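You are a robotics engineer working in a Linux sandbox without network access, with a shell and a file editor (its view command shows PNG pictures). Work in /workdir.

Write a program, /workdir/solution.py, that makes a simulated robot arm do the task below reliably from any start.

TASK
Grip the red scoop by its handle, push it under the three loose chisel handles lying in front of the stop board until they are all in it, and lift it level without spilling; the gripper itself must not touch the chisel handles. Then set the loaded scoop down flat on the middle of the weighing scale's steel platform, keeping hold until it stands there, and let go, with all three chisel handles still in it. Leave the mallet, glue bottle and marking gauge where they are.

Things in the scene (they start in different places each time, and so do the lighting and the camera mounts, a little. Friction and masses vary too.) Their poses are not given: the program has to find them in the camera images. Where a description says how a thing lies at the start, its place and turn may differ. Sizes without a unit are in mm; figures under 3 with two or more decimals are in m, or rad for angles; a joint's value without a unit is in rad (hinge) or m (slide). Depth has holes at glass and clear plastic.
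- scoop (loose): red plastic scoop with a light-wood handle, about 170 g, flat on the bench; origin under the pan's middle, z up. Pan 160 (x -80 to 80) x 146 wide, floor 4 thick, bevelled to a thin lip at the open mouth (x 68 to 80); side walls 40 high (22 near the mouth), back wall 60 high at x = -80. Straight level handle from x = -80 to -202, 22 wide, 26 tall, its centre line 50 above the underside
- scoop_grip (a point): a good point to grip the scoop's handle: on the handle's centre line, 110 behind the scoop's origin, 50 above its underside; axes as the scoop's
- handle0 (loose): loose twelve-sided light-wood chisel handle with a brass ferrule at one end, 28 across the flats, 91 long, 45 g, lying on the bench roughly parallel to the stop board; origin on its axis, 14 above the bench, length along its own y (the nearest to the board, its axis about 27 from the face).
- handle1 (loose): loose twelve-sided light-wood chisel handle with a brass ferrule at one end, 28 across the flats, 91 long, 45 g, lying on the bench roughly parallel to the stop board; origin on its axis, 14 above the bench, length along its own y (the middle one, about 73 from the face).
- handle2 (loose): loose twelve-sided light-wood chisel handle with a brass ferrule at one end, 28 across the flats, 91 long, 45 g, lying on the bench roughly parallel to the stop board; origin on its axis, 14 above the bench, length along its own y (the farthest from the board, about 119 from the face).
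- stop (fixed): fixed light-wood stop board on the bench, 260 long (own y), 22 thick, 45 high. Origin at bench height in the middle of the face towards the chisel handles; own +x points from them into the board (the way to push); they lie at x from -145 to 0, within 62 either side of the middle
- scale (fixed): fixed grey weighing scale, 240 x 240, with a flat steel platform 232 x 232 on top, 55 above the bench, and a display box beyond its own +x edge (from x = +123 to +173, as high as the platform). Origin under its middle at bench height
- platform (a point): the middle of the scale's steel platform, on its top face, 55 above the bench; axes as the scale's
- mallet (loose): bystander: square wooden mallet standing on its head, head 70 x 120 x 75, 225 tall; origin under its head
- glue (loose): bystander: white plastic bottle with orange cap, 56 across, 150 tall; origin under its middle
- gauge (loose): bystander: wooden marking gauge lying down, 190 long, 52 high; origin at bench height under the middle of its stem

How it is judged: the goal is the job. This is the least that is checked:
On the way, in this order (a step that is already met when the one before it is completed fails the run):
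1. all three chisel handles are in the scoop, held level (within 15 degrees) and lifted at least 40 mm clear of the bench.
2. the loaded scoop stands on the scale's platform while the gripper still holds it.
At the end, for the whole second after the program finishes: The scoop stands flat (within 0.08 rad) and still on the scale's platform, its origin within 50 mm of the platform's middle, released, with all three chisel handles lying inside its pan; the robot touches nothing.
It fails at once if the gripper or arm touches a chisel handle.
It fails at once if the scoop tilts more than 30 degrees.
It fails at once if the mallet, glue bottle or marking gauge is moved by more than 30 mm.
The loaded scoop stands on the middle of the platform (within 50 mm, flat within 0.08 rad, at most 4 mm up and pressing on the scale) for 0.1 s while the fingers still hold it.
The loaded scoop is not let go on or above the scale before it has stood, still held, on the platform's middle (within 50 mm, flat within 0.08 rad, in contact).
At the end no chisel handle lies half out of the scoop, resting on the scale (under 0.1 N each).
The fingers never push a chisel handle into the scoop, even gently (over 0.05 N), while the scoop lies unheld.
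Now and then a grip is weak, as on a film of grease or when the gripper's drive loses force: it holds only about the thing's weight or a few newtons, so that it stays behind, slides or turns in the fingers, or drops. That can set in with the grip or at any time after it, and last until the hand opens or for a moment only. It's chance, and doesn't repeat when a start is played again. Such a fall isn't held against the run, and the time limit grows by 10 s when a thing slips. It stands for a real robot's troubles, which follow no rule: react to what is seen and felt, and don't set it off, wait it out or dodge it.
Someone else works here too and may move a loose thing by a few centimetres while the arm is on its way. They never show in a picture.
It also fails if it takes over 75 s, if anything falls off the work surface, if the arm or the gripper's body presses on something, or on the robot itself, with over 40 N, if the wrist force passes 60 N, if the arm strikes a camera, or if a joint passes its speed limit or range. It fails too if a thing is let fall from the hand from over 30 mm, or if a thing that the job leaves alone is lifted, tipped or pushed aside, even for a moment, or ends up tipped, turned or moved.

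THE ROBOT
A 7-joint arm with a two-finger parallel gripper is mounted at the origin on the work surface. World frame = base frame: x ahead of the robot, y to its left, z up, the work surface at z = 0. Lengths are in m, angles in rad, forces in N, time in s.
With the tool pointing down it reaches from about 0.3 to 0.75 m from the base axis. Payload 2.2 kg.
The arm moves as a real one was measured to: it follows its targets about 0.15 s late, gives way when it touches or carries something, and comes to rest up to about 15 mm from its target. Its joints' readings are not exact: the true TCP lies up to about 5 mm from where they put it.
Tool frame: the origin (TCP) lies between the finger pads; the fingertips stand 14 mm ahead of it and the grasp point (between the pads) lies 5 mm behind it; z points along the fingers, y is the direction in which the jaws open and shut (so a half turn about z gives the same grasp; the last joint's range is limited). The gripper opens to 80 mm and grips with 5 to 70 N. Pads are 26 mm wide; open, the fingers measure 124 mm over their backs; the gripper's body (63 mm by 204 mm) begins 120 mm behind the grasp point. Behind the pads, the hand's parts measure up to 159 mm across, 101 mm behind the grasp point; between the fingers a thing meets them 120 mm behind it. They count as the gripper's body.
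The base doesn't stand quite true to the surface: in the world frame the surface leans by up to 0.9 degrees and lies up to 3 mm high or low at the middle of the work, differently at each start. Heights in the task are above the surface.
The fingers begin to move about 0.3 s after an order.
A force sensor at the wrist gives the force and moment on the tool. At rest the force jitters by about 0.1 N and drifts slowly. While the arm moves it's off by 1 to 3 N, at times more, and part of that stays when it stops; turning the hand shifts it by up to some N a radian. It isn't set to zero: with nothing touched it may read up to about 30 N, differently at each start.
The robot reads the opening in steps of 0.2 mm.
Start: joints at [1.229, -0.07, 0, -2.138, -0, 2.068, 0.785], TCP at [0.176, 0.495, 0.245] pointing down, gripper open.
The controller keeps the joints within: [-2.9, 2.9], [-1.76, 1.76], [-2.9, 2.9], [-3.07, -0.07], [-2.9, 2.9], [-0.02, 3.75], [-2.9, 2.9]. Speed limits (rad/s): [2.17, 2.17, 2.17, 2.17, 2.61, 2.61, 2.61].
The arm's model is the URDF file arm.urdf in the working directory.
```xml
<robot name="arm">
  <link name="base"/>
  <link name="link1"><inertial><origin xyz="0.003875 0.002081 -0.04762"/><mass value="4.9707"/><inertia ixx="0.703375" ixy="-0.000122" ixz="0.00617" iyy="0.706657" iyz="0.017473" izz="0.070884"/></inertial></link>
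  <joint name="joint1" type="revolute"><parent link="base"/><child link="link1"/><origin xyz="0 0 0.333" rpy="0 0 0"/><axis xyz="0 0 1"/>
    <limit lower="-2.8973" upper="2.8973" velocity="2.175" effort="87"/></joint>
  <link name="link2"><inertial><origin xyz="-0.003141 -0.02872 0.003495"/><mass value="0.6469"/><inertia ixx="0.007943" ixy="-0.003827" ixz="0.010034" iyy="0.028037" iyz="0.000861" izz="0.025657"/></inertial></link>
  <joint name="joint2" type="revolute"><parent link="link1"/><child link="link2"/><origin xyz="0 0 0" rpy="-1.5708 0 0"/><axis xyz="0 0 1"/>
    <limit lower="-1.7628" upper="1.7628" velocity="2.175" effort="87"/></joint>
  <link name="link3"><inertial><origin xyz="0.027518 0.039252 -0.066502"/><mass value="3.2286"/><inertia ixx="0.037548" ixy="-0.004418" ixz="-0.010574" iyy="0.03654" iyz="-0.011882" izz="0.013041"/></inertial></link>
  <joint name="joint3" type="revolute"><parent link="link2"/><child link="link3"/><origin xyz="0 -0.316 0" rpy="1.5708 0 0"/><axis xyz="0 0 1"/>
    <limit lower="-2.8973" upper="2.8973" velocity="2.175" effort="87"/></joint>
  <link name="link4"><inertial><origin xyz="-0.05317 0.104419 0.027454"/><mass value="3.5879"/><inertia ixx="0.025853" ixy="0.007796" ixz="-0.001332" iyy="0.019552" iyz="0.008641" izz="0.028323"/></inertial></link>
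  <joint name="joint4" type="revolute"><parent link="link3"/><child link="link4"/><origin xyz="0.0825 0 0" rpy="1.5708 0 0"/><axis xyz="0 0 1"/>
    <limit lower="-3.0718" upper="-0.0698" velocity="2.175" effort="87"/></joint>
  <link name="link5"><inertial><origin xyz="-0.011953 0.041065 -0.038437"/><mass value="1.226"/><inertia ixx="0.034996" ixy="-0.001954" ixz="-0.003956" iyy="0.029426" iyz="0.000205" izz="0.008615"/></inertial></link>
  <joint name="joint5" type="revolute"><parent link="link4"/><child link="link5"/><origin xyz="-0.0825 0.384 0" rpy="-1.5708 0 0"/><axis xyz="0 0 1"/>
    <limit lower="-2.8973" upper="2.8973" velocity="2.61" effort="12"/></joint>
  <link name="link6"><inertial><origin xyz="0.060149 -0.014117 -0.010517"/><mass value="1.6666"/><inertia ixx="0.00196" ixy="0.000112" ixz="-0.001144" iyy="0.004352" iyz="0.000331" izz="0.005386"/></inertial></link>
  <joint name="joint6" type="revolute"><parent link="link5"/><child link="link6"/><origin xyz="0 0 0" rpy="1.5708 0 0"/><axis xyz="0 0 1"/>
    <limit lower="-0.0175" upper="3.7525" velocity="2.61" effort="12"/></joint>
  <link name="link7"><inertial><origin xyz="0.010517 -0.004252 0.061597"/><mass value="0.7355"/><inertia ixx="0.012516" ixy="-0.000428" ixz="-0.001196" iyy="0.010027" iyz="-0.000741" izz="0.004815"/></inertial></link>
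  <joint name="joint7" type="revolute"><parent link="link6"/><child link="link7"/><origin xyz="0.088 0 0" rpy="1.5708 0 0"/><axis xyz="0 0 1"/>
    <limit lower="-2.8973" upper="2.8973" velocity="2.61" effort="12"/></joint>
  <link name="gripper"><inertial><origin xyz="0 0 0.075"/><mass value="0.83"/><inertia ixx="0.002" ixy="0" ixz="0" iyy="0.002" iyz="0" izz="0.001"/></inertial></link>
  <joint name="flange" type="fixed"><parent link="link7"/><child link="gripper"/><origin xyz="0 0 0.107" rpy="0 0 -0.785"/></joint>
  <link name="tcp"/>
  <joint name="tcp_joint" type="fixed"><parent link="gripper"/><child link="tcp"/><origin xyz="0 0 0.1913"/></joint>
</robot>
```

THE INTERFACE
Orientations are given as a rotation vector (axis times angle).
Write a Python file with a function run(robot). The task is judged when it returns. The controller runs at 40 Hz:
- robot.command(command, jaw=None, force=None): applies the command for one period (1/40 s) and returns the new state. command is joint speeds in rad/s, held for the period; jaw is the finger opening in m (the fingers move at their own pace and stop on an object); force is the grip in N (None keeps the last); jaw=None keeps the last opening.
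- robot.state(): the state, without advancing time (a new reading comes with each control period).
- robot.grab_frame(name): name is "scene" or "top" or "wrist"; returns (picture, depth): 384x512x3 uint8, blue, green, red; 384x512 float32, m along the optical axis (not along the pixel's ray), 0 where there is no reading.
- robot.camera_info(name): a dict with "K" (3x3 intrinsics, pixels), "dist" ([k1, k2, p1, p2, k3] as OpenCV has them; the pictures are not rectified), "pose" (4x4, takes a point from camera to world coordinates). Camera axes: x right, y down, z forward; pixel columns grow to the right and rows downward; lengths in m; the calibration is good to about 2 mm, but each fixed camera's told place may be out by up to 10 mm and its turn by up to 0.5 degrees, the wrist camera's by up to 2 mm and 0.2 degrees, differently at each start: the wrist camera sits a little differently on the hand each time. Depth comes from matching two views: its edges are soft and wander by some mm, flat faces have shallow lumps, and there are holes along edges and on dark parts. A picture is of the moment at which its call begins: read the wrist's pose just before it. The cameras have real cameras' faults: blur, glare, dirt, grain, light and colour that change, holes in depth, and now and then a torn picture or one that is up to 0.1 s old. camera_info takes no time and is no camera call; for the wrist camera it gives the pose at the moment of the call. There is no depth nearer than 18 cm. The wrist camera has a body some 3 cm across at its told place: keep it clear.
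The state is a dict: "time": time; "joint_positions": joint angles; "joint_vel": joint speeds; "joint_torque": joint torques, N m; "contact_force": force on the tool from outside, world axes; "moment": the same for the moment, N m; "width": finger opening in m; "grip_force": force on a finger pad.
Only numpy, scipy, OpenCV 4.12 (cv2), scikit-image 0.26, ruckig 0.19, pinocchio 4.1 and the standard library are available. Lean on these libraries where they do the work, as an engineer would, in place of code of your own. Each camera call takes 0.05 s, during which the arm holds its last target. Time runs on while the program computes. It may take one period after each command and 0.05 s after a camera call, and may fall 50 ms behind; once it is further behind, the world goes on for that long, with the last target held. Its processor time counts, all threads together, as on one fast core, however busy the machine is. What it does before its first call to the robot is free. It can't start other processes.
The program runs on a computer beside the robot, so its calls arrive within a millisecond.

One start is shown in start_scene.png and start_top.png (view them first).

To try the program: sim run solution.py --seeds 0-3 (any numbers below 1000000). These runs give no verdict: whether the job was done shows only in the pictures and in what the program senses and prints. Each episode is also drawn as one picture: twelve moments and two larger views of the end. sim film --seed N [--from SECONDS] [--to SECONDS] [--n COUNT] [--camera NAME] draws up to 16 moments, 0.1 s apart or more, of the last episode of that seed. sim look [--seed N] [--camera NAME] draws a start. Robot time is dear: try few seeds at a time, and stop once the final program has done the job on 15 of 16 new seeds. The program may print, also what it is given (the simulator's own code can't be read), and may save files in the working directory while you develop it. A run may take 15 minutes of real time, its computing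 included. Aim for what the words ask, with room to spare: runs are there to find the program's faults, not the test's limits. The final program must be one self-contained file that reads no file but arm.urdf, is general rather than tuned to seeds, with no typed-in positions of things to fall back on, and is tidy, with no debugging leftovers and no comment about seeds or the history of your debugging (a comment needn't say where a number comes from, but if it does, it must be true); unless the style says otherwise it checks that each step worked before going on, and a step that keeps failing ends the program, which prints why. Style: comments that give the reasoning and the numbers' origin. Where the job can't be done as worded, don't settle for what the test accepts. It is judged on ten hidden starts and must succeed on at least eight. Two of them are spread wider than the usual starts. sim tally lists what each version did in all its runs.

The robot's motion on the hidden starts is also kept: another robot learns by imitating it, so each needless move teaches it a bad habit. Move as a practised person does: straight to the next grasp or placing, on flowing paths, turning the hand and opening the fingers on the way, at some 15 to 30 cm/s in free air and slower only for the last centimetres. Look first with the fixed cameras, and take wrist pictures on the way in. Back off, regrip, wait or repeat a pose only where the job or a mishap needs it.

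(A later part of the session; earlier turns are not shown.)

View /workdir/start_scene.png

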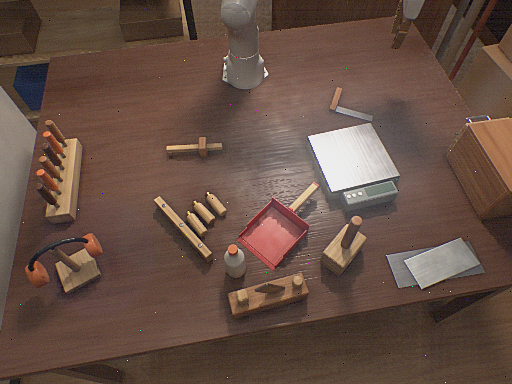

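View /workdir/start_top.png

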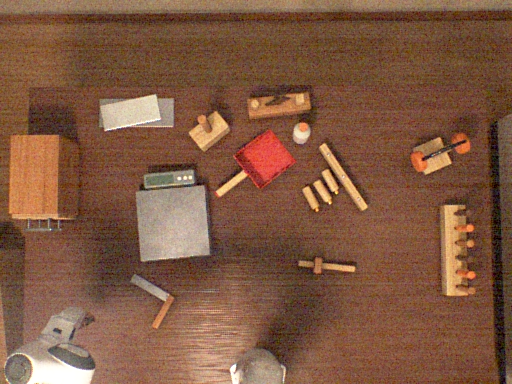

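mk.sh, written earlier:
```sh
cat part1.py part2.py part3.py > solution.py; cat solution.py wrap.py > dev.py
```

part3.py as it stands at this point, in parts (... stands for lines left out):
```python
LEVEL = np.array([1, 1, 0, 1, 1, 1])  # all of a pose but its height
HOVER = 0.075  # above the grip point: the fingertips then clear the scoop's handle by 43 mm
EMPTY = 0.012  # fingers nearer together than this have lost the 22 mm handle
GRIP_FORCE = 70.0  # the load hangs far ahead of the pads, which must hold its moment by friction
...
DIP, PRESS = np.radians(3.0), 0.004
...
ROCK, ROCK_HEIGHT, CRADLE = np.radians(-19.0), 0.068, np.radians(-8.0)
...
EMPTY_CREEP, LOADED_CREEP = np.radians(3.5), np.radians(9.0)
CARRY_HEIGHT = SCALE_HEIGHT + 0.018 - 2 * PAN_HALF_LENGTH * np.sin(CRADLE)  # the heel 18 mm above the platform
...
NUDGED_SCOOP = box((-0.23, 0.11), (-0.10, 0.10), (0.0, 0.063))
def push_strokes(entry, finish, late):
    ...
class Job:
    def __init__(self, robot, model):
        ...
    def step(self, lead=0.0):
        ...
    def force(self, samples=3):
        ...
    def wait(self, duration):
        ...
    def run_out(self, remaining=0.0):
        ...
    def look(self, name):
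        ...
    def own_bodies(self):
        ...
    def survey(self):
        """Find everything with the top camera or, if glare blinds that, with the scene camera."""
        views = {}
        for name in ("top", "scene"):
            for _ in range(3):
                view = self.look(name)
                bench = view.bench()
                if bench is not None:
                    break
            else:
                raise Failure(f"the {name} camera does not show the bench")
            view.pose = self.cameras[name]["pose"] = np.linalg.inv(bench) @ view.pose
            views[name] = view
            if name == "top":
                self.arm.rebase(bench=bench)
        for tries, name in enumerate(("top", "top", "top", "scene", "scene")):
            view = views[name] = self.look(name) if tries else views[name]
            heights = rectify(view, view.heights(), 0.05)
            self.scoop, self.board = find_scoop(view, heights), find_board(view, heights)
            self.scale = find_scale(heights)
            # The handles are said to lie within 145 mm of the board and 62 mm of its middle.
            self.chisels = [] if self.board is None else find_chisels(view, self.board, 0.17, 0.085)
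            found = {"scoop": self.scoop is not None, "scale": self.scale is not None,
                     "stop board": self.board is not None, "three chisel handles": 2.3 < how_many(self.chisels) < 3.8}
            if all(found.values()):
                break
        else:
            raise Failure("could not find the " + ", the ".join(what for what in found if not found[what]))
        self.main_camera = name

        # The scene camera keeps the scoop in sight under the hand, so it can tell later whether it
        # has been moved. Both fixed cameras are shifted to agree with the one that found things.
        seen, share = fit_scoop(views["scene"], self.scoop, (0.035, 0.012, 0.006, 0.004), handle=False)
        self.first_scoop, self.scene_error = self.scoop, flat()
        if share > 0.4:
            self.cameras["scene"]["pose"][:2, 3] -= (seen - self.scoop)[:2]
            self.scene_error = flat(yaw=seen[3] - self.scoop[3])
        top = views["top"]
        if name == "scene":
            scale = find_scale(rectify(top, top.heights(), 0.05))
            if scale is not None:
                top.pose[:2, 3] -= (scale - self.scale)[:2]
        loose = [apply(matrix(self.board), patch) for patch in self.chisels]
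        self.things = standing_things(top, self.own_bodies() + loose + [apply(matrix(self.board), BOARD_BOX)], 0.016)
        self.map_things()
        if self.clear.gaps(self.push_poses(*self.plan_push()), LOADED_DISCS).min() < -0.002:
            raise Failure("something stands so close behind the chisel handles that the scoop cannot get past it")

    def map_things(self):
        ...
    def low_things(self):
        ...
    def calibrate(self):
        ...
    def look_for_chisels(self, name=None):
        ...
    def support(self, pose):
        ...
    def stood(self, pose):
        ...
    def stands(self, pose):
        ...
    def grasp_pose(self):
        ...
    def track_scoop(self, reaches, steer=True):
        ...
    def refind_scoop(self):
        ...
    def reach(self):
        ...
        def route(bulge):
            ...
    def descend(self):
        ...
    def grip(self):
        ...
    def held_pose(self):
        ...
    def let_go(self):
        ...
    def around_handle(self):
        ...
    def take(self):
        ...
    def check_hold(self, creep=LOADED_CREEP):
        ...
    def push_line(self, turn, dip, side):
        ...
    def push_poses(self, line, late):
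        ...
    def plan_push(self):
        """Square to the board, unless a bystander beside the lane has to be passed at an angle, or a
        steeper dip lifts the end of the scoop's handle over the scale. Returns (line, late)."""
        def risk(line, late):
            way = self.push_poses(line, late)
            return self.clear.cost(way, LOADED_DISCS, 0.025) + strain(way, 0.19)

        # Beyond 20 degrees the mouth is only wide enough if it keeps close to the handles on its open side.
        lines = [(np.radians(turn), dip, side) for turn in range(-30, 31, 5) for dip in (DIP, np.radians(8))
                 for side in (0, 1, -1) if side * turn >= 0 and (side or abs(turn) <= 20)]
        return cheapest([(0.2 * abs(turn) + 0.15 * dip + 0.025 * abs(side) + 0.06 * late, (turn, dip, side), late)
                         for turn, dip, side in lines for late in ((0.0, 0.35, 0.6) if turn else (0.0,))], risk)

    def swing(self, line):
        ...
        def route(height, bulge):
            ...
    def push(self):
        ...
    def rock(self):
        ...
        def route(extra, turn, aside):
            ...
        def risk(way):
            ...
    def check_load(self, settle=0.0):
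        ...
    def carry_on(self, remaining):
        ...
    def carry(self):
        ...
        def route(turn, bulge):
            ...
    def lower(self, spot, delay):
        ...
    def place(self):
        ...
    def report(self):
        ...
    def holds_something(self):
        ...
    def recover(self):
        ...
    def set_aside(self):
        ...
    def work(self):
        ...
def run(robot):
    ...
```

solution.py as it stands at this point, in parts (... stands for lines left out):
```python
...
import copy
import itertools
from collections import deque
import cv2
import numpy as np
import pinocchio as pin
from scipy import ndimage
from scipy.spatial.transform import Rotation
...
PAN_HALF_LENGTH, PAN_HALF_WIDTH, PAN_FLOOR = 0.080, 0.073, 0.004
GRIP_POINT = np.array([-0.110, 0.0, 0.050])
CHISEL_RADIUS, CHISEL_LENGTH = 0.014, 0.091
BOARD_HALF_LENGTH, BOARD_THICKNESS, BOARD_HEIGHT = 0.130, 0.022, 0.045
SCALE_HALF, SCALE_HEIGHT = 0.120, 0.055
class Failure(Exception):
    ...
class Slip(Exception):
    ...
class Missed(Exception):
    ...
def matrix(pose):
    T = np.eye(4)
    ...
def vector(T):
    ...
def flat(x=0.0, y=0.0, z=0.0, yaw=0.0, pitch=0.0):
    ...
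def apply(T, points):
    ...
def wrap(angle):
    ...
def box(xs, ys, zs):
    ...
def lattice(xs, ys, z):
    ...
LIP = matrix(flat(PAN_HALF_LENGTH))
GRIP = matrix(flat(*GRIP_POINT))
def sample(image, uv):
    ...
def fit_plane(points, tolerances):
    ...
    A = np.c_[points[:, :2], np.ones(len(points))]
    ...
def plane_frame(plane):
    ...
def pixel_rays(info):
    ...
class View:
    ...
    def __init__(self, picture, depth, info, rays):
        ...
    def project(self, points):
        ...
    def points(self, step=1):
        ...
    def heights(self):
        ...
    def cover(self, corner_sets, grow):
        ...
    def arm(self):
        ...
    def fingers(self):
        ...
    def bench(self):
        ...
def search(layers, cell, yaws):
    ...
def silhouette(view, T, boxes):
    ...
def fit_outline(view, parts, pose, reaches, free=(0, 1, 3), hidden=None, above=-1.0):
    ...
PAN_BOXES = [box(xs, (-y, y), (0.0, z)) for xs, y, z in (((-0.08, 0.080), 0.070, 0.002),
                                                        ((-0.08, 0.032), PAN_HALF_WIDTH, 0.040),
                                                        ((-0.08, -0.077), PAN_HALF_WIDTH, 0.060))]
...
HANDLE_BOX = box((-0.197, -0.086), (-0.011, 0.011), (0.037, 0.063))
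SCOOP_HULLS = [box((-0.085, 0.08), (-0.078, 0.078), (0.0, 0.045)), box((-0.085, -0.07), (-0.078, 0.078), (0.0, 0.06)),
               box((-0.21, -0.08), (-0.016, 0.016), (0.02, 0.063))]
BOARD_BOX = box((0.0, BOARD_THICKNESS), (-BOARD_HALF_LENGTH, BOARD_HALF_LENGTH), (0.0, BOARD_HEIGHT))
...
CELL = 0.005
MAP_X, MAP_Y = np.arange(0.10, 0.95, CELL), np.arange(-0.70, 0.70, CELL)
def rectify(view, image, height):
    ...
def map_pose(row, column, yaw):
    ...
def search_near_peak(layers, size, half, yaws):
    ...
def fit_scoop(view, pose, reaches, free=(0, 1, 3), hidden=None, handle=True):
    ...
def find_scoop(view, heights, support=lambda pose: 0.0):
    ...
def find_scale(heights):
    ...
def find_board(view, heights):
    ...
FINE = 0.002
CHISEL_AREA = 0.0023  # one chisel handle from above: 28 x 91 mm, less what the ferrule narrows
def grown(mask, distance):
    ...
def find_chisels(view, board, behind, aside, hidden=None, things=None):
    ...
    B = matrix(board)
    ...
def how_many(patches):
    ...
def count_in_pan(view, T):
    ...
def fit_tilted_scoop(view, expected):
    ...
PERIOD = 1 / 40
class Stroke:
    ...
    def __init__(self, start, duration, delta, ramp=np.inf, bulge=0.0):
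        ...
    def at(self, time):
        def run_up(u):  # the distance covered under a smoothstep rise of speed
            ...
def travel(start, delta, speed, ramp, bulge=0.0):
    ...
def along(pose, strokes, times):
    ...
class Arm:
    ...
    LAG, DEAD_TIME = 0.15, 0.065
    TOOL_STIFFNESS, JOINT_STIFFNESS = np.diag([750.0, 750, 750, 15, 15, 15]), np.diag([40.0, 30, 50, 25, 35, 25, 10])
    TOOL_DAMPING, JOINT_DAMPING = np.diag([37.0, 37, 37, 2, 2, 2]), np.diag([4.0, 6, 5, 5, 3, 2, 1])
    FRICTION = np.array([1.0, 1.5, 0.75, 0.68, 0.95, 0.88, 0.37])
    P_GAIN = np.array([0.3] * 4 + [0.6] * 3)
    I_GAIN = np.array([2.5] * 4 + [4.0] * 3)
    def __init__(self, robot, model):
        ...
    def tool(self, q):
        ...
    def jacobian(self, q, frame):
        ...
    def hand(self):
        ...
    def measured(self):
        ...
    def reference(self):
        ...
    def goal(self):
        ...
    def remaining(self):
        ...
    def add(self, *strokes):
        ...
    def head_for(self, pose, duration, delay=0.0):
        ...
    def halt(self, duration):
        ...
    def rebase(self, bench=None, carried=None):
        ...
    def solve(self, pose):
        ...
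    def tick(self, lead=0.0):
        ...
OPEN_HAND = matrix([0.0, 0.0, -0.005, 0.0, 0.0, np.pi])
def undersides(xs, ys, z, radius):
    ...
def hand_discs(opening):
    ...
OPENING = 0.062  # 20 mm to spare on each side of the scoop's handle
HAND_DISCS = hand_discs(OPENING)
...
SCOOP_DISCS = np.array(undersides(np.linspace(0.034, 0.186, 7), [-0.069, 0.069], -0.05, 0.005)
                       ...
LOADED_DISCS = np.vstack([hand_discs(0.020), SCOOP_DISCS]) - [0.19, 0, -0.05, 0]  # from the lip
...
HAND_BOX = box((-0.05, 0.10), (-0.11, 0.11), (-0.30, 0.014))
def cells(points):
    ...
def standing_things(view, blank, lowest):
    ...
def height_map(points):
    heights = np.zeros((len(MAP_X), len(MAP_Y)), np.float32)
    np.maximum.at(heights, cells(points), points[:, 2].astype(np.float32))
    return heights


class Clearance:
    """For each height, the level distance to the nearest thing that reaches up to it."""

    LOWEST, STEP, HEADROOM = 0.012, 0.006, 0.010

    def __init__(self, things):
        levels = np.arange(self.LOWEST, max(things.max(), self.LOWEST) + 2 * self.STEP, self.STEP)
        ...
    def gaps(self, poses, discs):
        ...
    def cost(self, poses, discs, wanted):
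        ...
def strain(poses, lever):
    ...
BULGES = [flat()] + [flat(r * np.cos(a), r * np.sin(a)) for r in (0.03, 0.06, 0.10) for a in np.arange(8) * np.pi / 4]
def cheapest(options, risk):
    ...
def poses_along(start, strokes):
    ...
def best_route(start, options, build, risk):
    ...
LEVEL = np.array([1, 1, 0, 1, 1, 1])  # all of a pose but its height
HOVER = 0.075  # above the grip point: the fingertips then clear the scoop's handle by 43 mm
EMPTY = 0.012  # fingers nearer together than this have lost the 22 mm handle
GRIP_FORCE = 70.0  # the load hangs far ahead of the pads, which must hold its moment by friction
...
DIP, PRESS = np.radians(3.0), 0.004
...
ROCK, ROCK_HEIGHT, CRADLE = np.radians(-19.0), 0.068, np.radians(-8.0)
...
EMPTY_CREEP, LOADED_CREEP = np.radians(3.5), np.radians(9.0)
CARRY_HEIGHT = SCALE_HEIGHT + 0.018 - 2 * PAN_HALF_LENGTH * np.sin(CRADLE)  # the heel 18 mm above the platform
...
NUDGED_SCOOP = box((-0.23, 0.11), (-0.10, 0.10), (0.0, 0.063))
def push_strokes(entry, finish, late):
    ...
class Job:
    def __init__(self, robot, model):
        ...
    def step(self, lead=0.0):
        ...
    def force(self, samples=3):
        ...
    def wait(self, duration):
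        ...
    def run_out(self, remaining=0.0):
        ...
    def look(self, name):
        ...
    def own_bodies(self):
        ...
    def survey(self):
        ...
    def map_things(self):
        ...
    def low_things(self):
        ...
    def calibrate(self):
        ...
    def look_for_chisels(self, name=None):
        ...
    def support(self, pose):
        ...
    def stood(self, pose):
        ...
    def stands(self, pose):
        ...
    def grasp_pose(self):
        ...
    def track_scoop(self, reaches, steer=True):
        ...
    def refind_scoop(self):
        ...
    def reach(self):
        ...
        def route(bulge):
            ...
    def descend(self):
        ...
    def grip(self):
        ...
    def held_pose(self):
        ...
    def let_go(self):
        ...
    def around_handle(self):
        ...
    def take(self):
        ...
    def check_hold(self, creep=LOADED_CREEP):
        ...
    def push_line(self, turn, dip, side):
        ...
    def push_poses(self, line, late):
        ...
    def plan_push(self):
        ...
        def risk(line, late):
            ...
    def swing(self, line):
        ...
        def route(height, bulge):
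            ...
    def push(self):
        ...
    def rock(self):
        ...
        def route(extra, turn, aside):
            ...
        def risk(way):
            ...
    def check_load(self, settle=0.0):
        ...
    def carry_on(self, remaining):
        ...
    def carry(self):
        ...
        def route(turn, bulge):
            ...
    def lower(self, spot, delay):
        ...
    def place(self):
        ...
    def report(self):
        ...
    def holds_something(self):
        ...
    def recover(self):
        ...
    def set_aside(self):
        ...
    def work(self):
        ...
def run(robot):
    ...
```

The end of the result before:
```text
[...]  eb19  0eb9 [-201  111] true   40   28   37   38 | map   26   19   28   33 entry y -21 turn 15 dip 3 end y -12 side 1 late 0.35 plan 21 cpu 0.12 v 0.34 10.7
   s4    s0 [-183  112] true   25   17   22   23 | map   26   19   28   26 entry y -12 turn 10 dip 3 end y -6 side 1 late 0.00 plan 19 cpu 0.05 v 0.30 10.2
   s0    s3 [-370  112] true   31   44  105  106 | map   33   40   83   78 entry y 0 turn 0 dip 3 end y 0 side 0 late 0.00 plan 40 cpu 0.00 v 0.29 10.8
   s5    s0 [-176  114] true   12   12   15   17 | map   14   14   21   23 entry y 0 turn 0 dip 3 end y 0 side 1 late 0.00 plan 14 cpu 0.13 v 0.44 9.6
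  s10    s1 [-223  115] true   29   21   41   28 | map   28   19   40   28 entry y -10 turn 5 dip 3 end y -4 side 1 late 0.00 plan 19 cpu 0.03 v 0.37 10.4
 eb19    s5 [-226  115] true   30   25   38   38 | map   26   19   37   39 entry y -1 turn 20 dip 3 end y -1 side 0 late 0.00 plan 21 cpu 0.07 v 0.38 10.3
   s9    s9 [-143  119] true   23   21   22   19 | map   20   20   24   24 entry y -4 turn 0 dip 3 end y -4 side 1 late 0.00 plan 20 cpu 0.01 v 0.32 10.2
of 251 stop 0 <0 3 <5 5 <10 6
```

```bash
cd /workdir && sim run dev.py --seeds 100; sim tally | tail -1; sim film --seed 100 --from 6.0 --to 12 --n 16 --camera scene
```

```text
seed 100: ran (18.62 s, 0.2 s of it while the program computed)
  peaks (forces smoothed over 0.04 s; joint_speed as a share of its limit): {'wrist_N': 8.19, 'joint_speed': 0.32}
  printed:
    0.18-0.23 plan_push (array([30.,  3.]), 1, 0.6, 0.002)
    0.00-0.23 survey ('top', array([519.4,  20. , -35. ]), array([ 589.2, -346.5, -115.7]), array([532.3, 331.8]), 2.88)
    1.86-1.93 track_scoop 14.9
    2.21-2.28 track_scoop 3.9
    2.61-2.68 track_scoop 1.2
    3.61-3.66 look_for_chisels (3, 2.85)
    4.08-4.13 check_hold (0.28, array([ 1. ,  0. ,  0. , -0.4, -0.1, -0. ]))
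    4.13-4.18 calibrate [ 600.1 -329.8 -115.1]
    0.23-4.18 take [526.2  35.2   0.  -34.1   0.    0. ]
    4.18-4.25 plan_push (array([25.,  3.]), 1, 0.6, -0.003)
       route risk 0.174 bulge 0.00 top 0.020
    4.90-4.97 check_hold (0.23, array([-0.3, -0.1, -0.3,  0.1,  0.2, -0. ]))
    5.75-5.83 look_for_chisels (3, 2.9)
    6.00-6.08 check_hold (0.3, array([ 0.5,  0.4, -0.1,  0.7,  0. , -0.1]))
    4.18-9.72 push [  2.1 -10.4  -4.8  -0.    3.1  -0. ]
       route risk 0.208 bulge 0.00 top 0.088
    10.53-10.60 check_hold (0.82, array([-1.1, -0.3, -0.8, -0.5,  0.4, -0.1]))
       route risk 0.164 bulge 0.00 top 0.095
    11.75-11.82 check_hold (3.16, array([ 1.2, -0.1, -0.2, -0.1, -1.7,  0. ]))
    13.65-13.72 check_hold (3.1, array([-0.2,  0. , -0.1,  0.3,  0.7,  0. ]))
    13.72-15.65 lower [537.6 347.6  56.5 -67.4  -0.4   0.2]
    15.65-15.70 check_hold (3.19, array([ 1. ,  0.2,  0.6,  0.3, -0.8,  0. ]))
    Done: the scoop stands 1 mm from the platform's middle with three chisel handles in it.
    q7 max 2.64
    log logs/eb19.pkl
seed 100 drawn, picture: /workdir/pics/film_57_100.png
1 run
The program as it stands hasn't run.
picture: /workdir/pics/part_4_100.png
```

```bash
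cd /workdir && sim tally | tail -2; python3 - <<'E'
import pickle,cv2,numpy as np
log,fr=pickle.load(open('/workdir/logs/eb19.pkl','rb'))
ims=[f[3][0] for f in fr if f[0]=='wrist'][-6:]
cv2.imwrite('/workdir/m.png',np.vstack([np.hstack(ims[:3]),np.hstack(ims[3:])]))
E
```

View /workdir/pics/part_4_100.png

View /workdir/m.png

```text
version 21, dev.py: 1 runs, on seeds 100; peak wrist force 8 N, highest fall 1 mm, largest shift of a thing to be left alone 0 mm
The program as it stands hasn't run.
```

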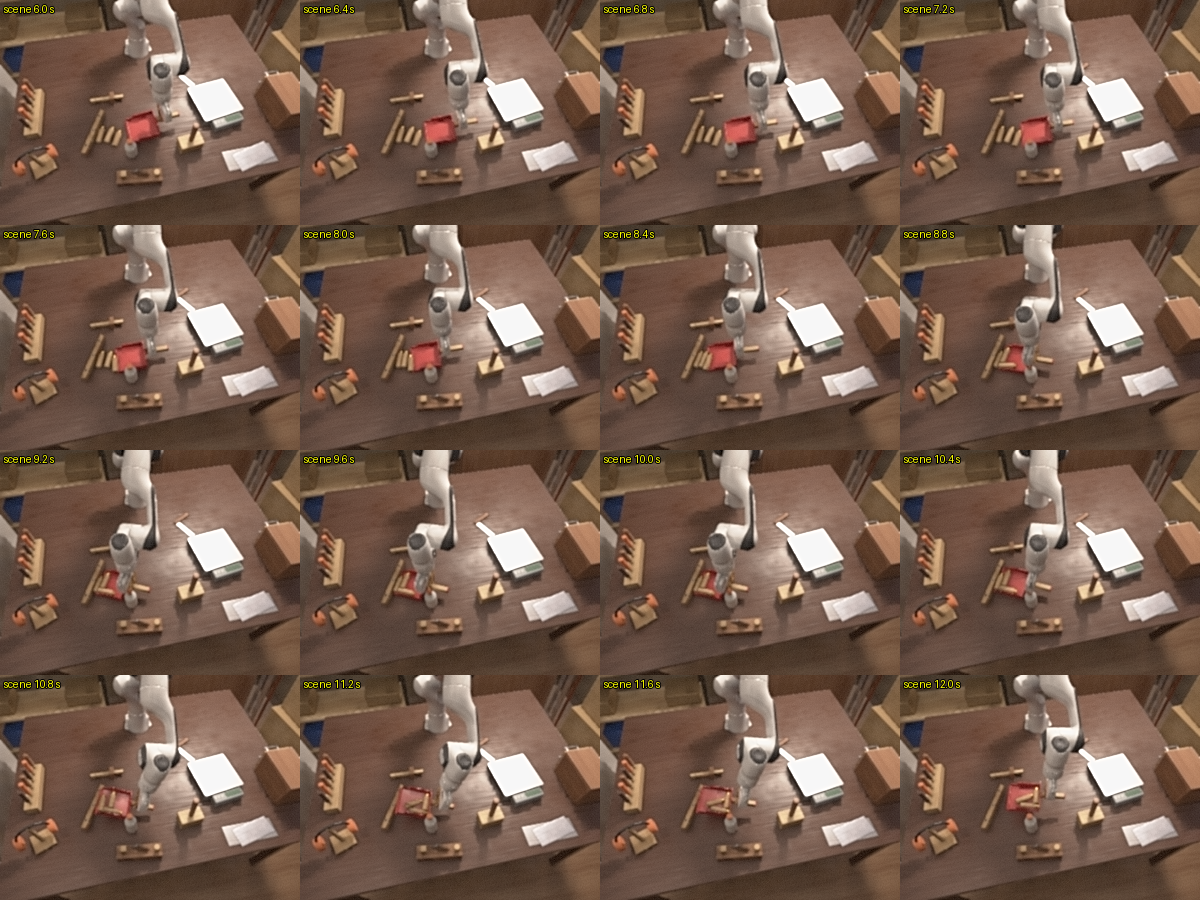

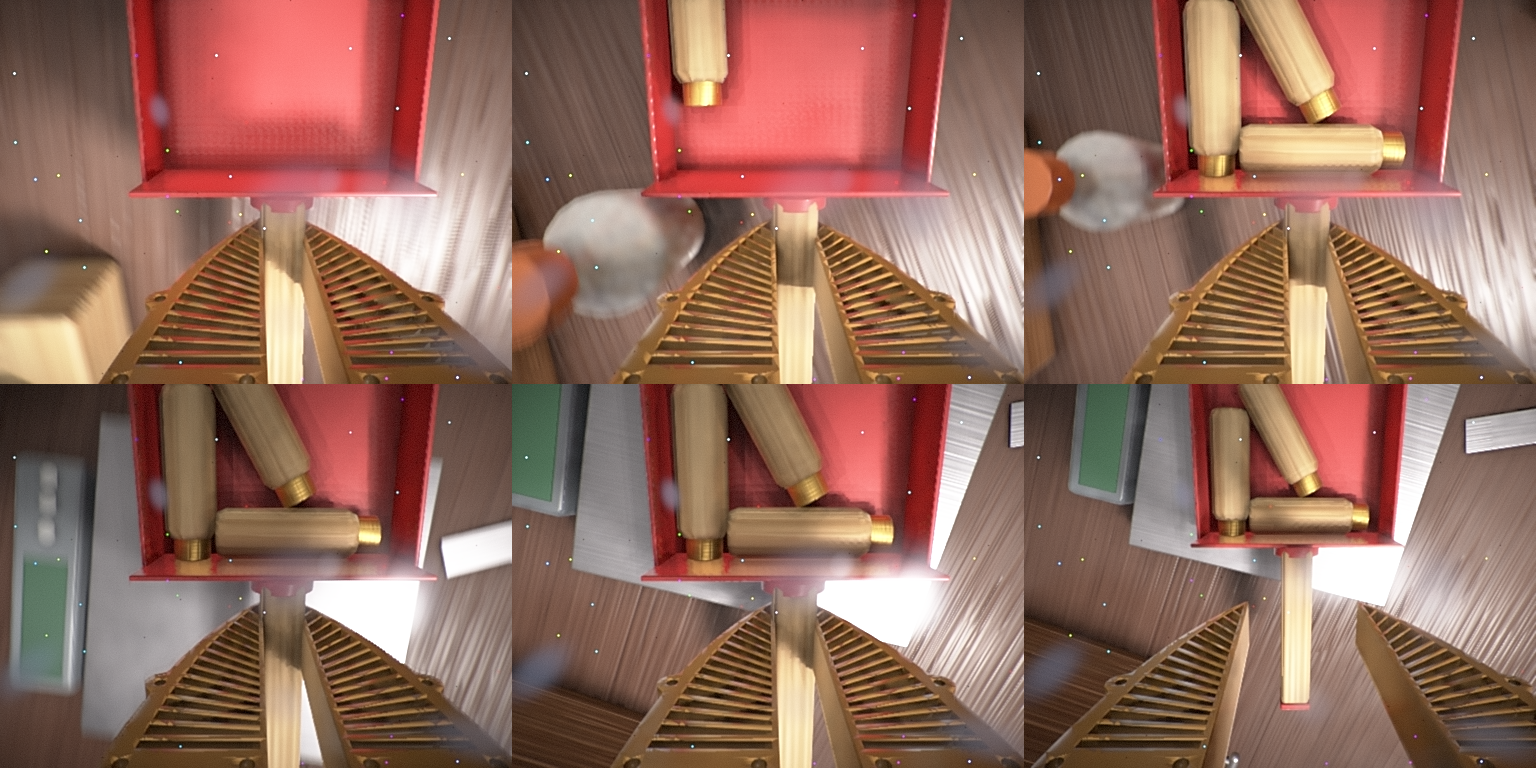

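```bash
cd /workdir && python3 - <<'E'
def sub(f,a,b):
    s=open(f).read(); assert s.count(a)==1,(f,a,s.count(a)); open(f,'w').write(s.replace(a,b))
sub('part3.py',"0.025 * abs(side) + 0.06 * late","0.025 * abs(side) + 0.1 * late")
sub('part3.py',"LOADED_DISCS).min() < -0.002:","LOADED_DISCS).min() < -0.004:")
sub('part3.py',"""        if self.clear.gaps(self.push_poses""","""        # Soft depth and the map's cells make things look a few millimetres wider than they are.
        if self.clear.gaps(self.push_poses""")
sub('part3.py',"        # Beyond 20 degrees the mouth is only wide enough if it keeps close to the handles on its open side.\n","        # Angles, keeping to one side and squaring up late all disturb the handles, so each has its price.\n        # The steepest angles gain nothing unless the scoop also keeps away from the bystander's side.\n")
E
sh mk.sh; python3 mc.py | awk 'NR<=20 || /^of/'; sim run dev.py --seeds 212
```

```text
 eb19    s1 [-287    5] true    3  -22  -17   29 | map   -0  -12  -12   28 entry y -34 turn 30 dip 3 end y -12 side 1 late 0.60 plan -12 cpu 0.28 v 0.42 10.7
 eb19   s10 [-235   50] true    8    4    5   23 | map    9    6    4   28 entry y -30 turn 25 dip 3 end y -12 side 1 late 0.60 plan 6 cpu 0.37 v 0.31 11.0
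 eb19    s0 [-268   54] true   25   24   17   17 | map   28   27   20   20 entry y -30 turn 25 dip 3 end y -12 side 1 late 0.35 plan 27 cpu 0.22 v 0.31 10.4
 82d1    s1 [-248   54] true   13   13   14   33 | map   13   10   10   29 entry y -24 turn 25 dip 3 end y -6 side 1 late 0.60 plan 10 cpu 0.21 v 0.39 10.7
 eb19  eb19 [-215   58] true   13   -1    2   23 | map   14    2    2   24 entry y -34 turn 30 dip 3 end y -12 side 1 late 0.60 plan 2 cpu 0.22 v 0.40 10.8
 eb19    s6 [-272   62] true   21   21   24   24 | map   21   21   25   25 entry y -25 turn 20 dip 3 end y -12 side 1 late 0.35 plan 23 cpu 0.20 v 0.33 10.6
   s0    s8 [-325   64] true   28   24   43   44 | map   28   23   45   45 entry y -27 turn 15 dip 3 end y -4 side 1 late 0.00 plan 23 cpu 0.05 v 0.32 10.5
   s0   s10 [-350   66] true   21   21   61   61 | map   22   24   70   66 entry y -18 turn 10 dip 3 end y -4 side 1 late 0.00 plan 24 cpu 0.03 v 0.33 10.6
   s4    s1 [-209   67] true  -21  -26    3   34 | map   -5   -7   -3   33 entry y -9 turn 5 dip 8 end y -6 side 1 late 0.00 plan -5 cpu 0.19 v 0.40 10.3
 eb19    s9 [-250   71] true   14   14   15   15 | map   18   18   18   18 entry y -21 turn 15 dip 3 end y -12 side 1 late 0.35 plan 18 cpu 0.18 v 0.34 10.7
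   s0    s0 [-382   71] true   18   18   87   82 | map   22   24   83   78 entry y 0 turn 0 dip 3 end y 0 side 0 late 0.00 plan 24 cpu 0.00 v 0.40 10.8
   s0  eb19 [-330   74] true   20   19   54   56 | map   21   19   59   55 entry y -18 turn 10 dip 3 end y -4 side 1 late 0.00 plan 19 cpu 0.03 v 0.29 10.6
   s5    s1 [-211   75] true   14    1    5   22 | map   11   -1    1   23 entry y -21 turn 30 dip 3 end y 0 side 1 late 0.60 plan -1 cpu 0.21 v 0.41 10.1
   s0    s6 [-386   79] true   26   26   95   91 | map   27   27   83   78 entry y 0 turn 0 dip 3 end y 0 side 0 late 0.00 plan 27 cpu 0.00 v 0.40 10.8
   s0    s2 [-311   80] true   23   19   51   52 | map   27   24   55   55 entry y -18 turn 10 dip 3 end y -4 side 1 late 0.00 plan 24 cpu 0.07 v 0.29 10.6
   s7    s8 [-267   82] true   23   27   31   30 | map   24   24   30   30 entry y -24 turn 15 dip 3 end y -6 side 1 late 0.35 plan 24 cpu 0.16 v 0.36 11.7
 eb19    s7 [-204   87] true   16    5   22   21 | map   18    9   22   23 entry y -21 turn 15 dip 3 end y -12 side 1 late 0.35 plan 9 cpu 0.33 v 0.34 10.8
   s0  f6e4 [-316   87] true   22   22   55   57 | map   23   19   50   50 entry y 0 turn 15 dip 3 end y 0 side 0 late 0.00 plan 21 cpu 0.03 v 0.29 10.5
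   s0    s9 [-364   88] true   21   21   84   84 | map   18   18   83   78 entry y 0 turn 0 dip 3 end y 0 side 0 late 0.00 plan 18 cpu 0.00 v 0.30 10.8
   s7  eb19 [-273   92] true   27   16   41   41 | map   24   18   42   33 entry y -20 turn 10 dip 3 end y -6 side 1 late 0.00 plan 19 cpu 0.05 v 0.36 11.4
of 251 stop 0 <0 3 <5 5 <10 6
seed 212: ran (18.82 s, 0.07 s of it while the program computed)
  peaks (forces smoothed over 0.04 s; joint_speed as a share of its limit): {'wrist_N': 8.18, 'joint_speed': 0.41}
  printed:
    0.17-0.17 plan_push (array([0., 3.]), 0, 0.0, 0.07)
    0.00-0.17 survey ('top', array([621.6, -46.3, -13. ]), array([ 543.4, -466.8,  -89.1]), array([467.3, 262.3]), 3.07)
    2.27-2.35 track_scoop inf
    2.62-2.70 track_scoop 8.4
    3.02-3.10 track_scoop 0.5
    4.03-4.08 look_for_chisels (3, 3.07)
    4.50-4.55 check_hold (0.3, array([ 1. ,  0.5, -0.1, -0.2, -0. ,  0. ]))
    4.55-4.60 calibrate [ 550.3 -465.1  -87.4]
    0.17-4.60 take [615.8 -42.1   0.  -11.8   0.    0. ]
    4.60-4.60 plan_push (array([0., 3.]), 0, 0.0, 0.068)
    5.25-5.33 check_hold (0.29, array([-0. , -0.1, -0.3,  0. ,  0.1, -0.1]))
    6.53-6.60 look_for_chisels (3, 3.17)
    6.78-6.85 check_hold (0.31, array([ 0.1,  0.1, -0. , -0. , -0.1, -0. ]))
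    4.60-9.55 push [-0.7 -0.5 -4.8 -0.1  3.5 -0. ]
    10.35-10.43 check_hold (0.95, array([-0.4,  0.2, -0.7,  0.1,  0.2,  0.1]))
    11.57-11.65 check_hold (3.45, array([-1. , -0. , -2.5, -0. ,  0.9,  0. ]))
    13.80-13.88 check_hold (3.39, array([ 1. ,  0.3,  0.7,  0.2, -1. ,  0. ]))
    13.88-15.85 lower [454.1 262.5  53.7 -45.4  -0.2   0.2]
    15.85-15.90 check_hold (3.41, array([ 0.1, -0.4,  0.5,  0. , -0.2,  0. ]))
    Done: the scoop stands 1 mm from the platform's middle with three chisel handles in it.
    q7 max 2.56
    log logs/6676.pkl
seed 212 drawn, picture: /workdir/pics/film_58_212.png
1 run
```

```bash
cd /workdir && python3 - <<'E'
def between(f,a,b,new):
    s=open(f).read(); i=s.index(a); j=s.index(b,i) if b else len(s); open(f,'w').write(s[:i]+new+s[j:])
between('part2.py','    """For each height, the level distance','    def gaps','''    """For each height, the level distance to the nearest thing that reaches up to it; negative inside one."""

    LOWEST, STEP, HEADROOM = 0.012, 0.006, 0.010

    def __init__(self, things):
        def inwards(mask):
            return cv2.distanceTransform(mask.astype(np.uint8), cv2.DIST_L2, 3)

        levels = np.arange(self.LOWEST, max(things.max(), self.LOWEST) + 2 * self.STEP, self.STEP)
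        self.distance = CELL * np.array([inwards(things <= level) - np.maximum(inwards(things > level) - 1, 0)
                                         for level in levels])

''')
E
sh mk.sh; awk 'length>120{print FILENAME": "FNR": "length}' solution.py; python3 mc.py | awk 'NR<=14 || /^of/'; diff v19.py solution.py | grep '^>' | head -150
```

```text
 eb19    s1 [-287    5] true    3  -22  -17   29 | map   -0  -21  -17   28 entry y -34 turn 30 dip 3 end y -12 side 1 late 0.60 plan -21 cpu 0.36 v 0.42 10.7
 eb19   s10 [-235   50] true    8    4    5   23 | map    9    6    4   28 entry y -30 turn 25 dip 3 end y -12 side 1 late 0.60 plan 6 cpu 0.19 v 0.31 11.0
 eb19    s0 [-268   54] true   25   24   17   17 | map   28   27   20   20 entry y -30 turn 25 dip 3 end y -12 side 1 late 0.35 plan 27 cpu 0.29 v 0.31 10.4
 82d1    s1 [-248   54] true   13   13   14   33 | map   13   10   10   29 entry y -24 turn 25 dip 3 end y -6 side 1 late 0.60 plan 10 cpu 0.16 v 0.39 10.7
 eb19  eb19 [-215   58] true   13   -1    2   23 | map   14    2    2   24 entry y -34 turn 30 dip 3 end y -12 side 1 late 0.60 plan 2 cpu 0.30 v 0.40 10.8
 eb19    s6 [-272   62] true   21   21   24   24 | map   21   21   25   25 entry y -25 turn 20 dip 3 end y -12 side 1 late 0.35 plan 23 cpu 0.24 v 0.33 10.6
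   s0    s8 [-325   64] true   28   24   43   44 | map   28   23   45   45 entry y -27 turn 15 dip 3 end y -4 side 1 late 0.00 plan 23 cpu 0.08 v 0.32 10.5
   s0   s10 [-350   66] true   21   21   61   61 | map   22   24   70   66 entry y -18 turn 10 dip 3 end y -4 side 1 late 0.00 plan 24 cpu 0.07 v 0.33 10.6
   s4    s1 [-209   67] true   13   -2    3   34 | map    9   -5   -3   33 entry y -28 turn 30 dip 3 end y -6 side 1 late 0.60 plan -5 cpu 0.30 v 0.40 10.6
 eb19    s9 [-250   71] true   14   14   15   15 | map   18   18   18   18 entry y -21 turn 15 dip 3 end y -12 side 1 late 0.35 plan 18 cpu 0.22 v 0.34 10.7
   s0    s0 [-382   71] true   18   18   87   82 | map   22   24   83   78 entry y 0 turn 0 dip 3 end y 0 side 0 late 0.00 plan 24 cpu 0.00 v 0.40 10.8
   s0  eb19 [-330   74] true   20   19   54   56 | map   21   19   59   55 entry y -18 turn 10 dip 3 end y -4 side 1 late 0.00 plan 19 cpu 0.05 v 0.29 10.6
   s5    s1 [-211   75] true   14    1    5   22 | map   11   -1    1   23 entry y -21 turn 30 dip 3 end y 0 side 1 late 0.60 plan -1 cpu 0.21 v 0.41 10.1
   s0    s6 [-386   79] true   26   26   95   91 | map   27   27   83   78 entry y 0 turn 0 dip 3 end y 0 side 0 late 0.00 plan 27 cpu 0.00 v 0.40 10.8
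of 251 stop 0 <0 3 <5 5 <10 6
> def hand_discs(opening):
>     """Discs (x, y, z, radius), from the grasp point, that cover the undersides of the gripper's body, the
>     wrist camera and the fingers. These thicken upwards; the steps were read off a wrist picture."""
>     discs = undersides([0], [-0.072, 0, 0.072], 0.120, 0.036) + undersides([0.073], [0], 0.145, 0.03)
>     for z, thickness in ((-0.019, 0.012), (0.010, 0.024), (0.035, 0.032), (0.060, 0.040)):
>         y = opening / 2 + thickness - 0.013
>         discs += undersides([0], [-y, y], z, 0.017)
>     return np.array(discs)
> 
> 
> OPENING = 0.062  # 20 mm to spare on each side of the scoop's handle
> HAND_DISCS = hand_discs(OPENING)
> # The same for the scoop's pan and handle.
> LOADED_DISCS = np.vstack([hand_discs(0.020), SCOOP_DISCS]) - [0.19, 0, -0.05, 0]  # from the lip
>     """For each height, the level distance to the nearest thing that reaches up to it; negative inside one."""
>         def inwards(mask):
>             return cv2.distanceTransform(mask.astype(np.uint8), cv2.DIST_L2, 3)
> 
>         self.distance = CELL * np.array([inwards(things <= level) - np.maximum(inwards(things > level) - 1, 0)
>                                          for level in levels])
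> def cheapest(options, risk):
>     """The arguments with the least effort plus risk, of options given as (effort, arguments of `risk`).
>         cost = effort + risk(*arguments)
>             best, least = arguments, cost
> def poses_along(start, strokes):
>     return along(start, strokes, np.linspace(0.1, max(stroke.end for stroke in strokes), 40))
> 
> 
> def best_route(start, options, build, risk):
>     """The strokes that `build` makes of the cheapest option; `risk` judges the poses on the way."""
>     return build(*cheapest(options, lambda *arguments: risk(poses_along(start, build(*arguments)))))
> 
> 
> def push_strokes(entry, finish, late):
>     """Brisk to 16 mm short of the board, then slow to 12 mm past its estimated face.
>     The lip is in line by half way, and squares up from the share `late` of the time on."""
>     length = delta[:2] @ forward[:2]
>     slow = min(0.016, length)
>     brisk = travel(0.1, (length - slow) * forward, 0.12 - 0.09 * late, 0.4)
>     time = brisk.duration
>     return [brisk, Stroke(0.1, 0.55 * time, delta * [1, 1, 0, 0, 0, 0] - length * forward),
>             Stroke(0.1 + late * time, (1 - late) * time, flat(yaw=delta[3])),
>             Stroke(0.1 + 0.35 * time, 0.65 * time, delta * [0, 0, 1, 0, 1, 1]),
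>         # Soft depth and the map's cells make things look a few millimetres wider than they are.
>         if self.clear.gaps(self.push_poses(*self.plan_push()), LOADED_DISCS).min() < -0.004:
>             raise Failure("something stands so close behind the chisel handles that the scoop cannot get past it")
>         points[abs(points[:, 2] - 0.10) < 0.02, 2] += 0.012  # soft depth rounds off the bottle's shoulder
>     def push_line(self, turn, dip, side):
>         """Lip poses at the start and the end of a push that starts with this turn and dip. The handles
>         pass through the mouth's middle, or 9 mm from its left (`side` 1) or right (-1) wall."""
>         B, heading = matrix(self.board), matrix(flat(yaw=turn))
>             x, y = (points[:, 0] + (points[:, 1] - middle) * np.tan(turn)).min() - 0.018, middle
>             if side and np.ptp(points[:, 1]) < 0.122:
>                 ahead, left = apply(heading.T, points)[:, :2].T
>                 x, y = heading[:2, :2] @ [ahead.min() - 0.016, side * ((side * left).max() - 0.061)]
>                 middle = side * ((side * points[:, 1]).max() - 0.061)
>             x, middle = apply(np.linalg.inv(B), self.arm.goal()[:3])[:2]
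>             x, y = min(x, -0.005), middle
>         return (vector(B @ matrix(flat(x, y, -PRESS, turn, dip))),
>     def push_poses(self, line, late):
>         entry, finish = self.push_line(*line)
>         return poses_along(entry, push_strokes(entry, finish, late))
> 
>     def plan_push(self):
>         """Square to the board, unless a bystander beside the lane has to be passed at an angle, or a
>         steeper dip lifts the end of the scoop's handle over the scale. Returns (line, late)."""
>         def risk(line, late):
>             way = self.push_poses(line, late)
>             return self.clear.cost(way, LOADED_DISCS, 0.025) + strain(way, 0.19)
> 
>         # Angles, keeping to one side and squaring up late all disturb the handles, so each has its price.
>         # The steepest angles gain nothing unless the scoop also keeps away from the bystander's side.
>         lines = [(np.radians(turn), dip, side) for turn in range(-30, 31, 5) for dip in (DIP, np.radians(8))
>                  for side in (0, 1, -1) if side * turn >= 0 and (side or abs(turn) <= 20)]
>         return cheapest([(0.2 * abs(turn) + 0.15 * dip + 0.025 * abs(side) + 0.1 * late, (turn, dip, side), late)
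>                          for turn, dip, side in lines for late in ((0.0, 0.35, 0.6) if turn else (0.0,))], risk)
>     def swing(self, line):
>         arm = self.arm
>         start, (entry, finish) = arm.goal(), self.push_line(*line)
>         again, finish_again = self.push_line(*line)
>         line, late = self.plan_push()
>         finish = self.swing(line)
>         arm.add(*push_strokes(arm.goal(), finish, late))
```

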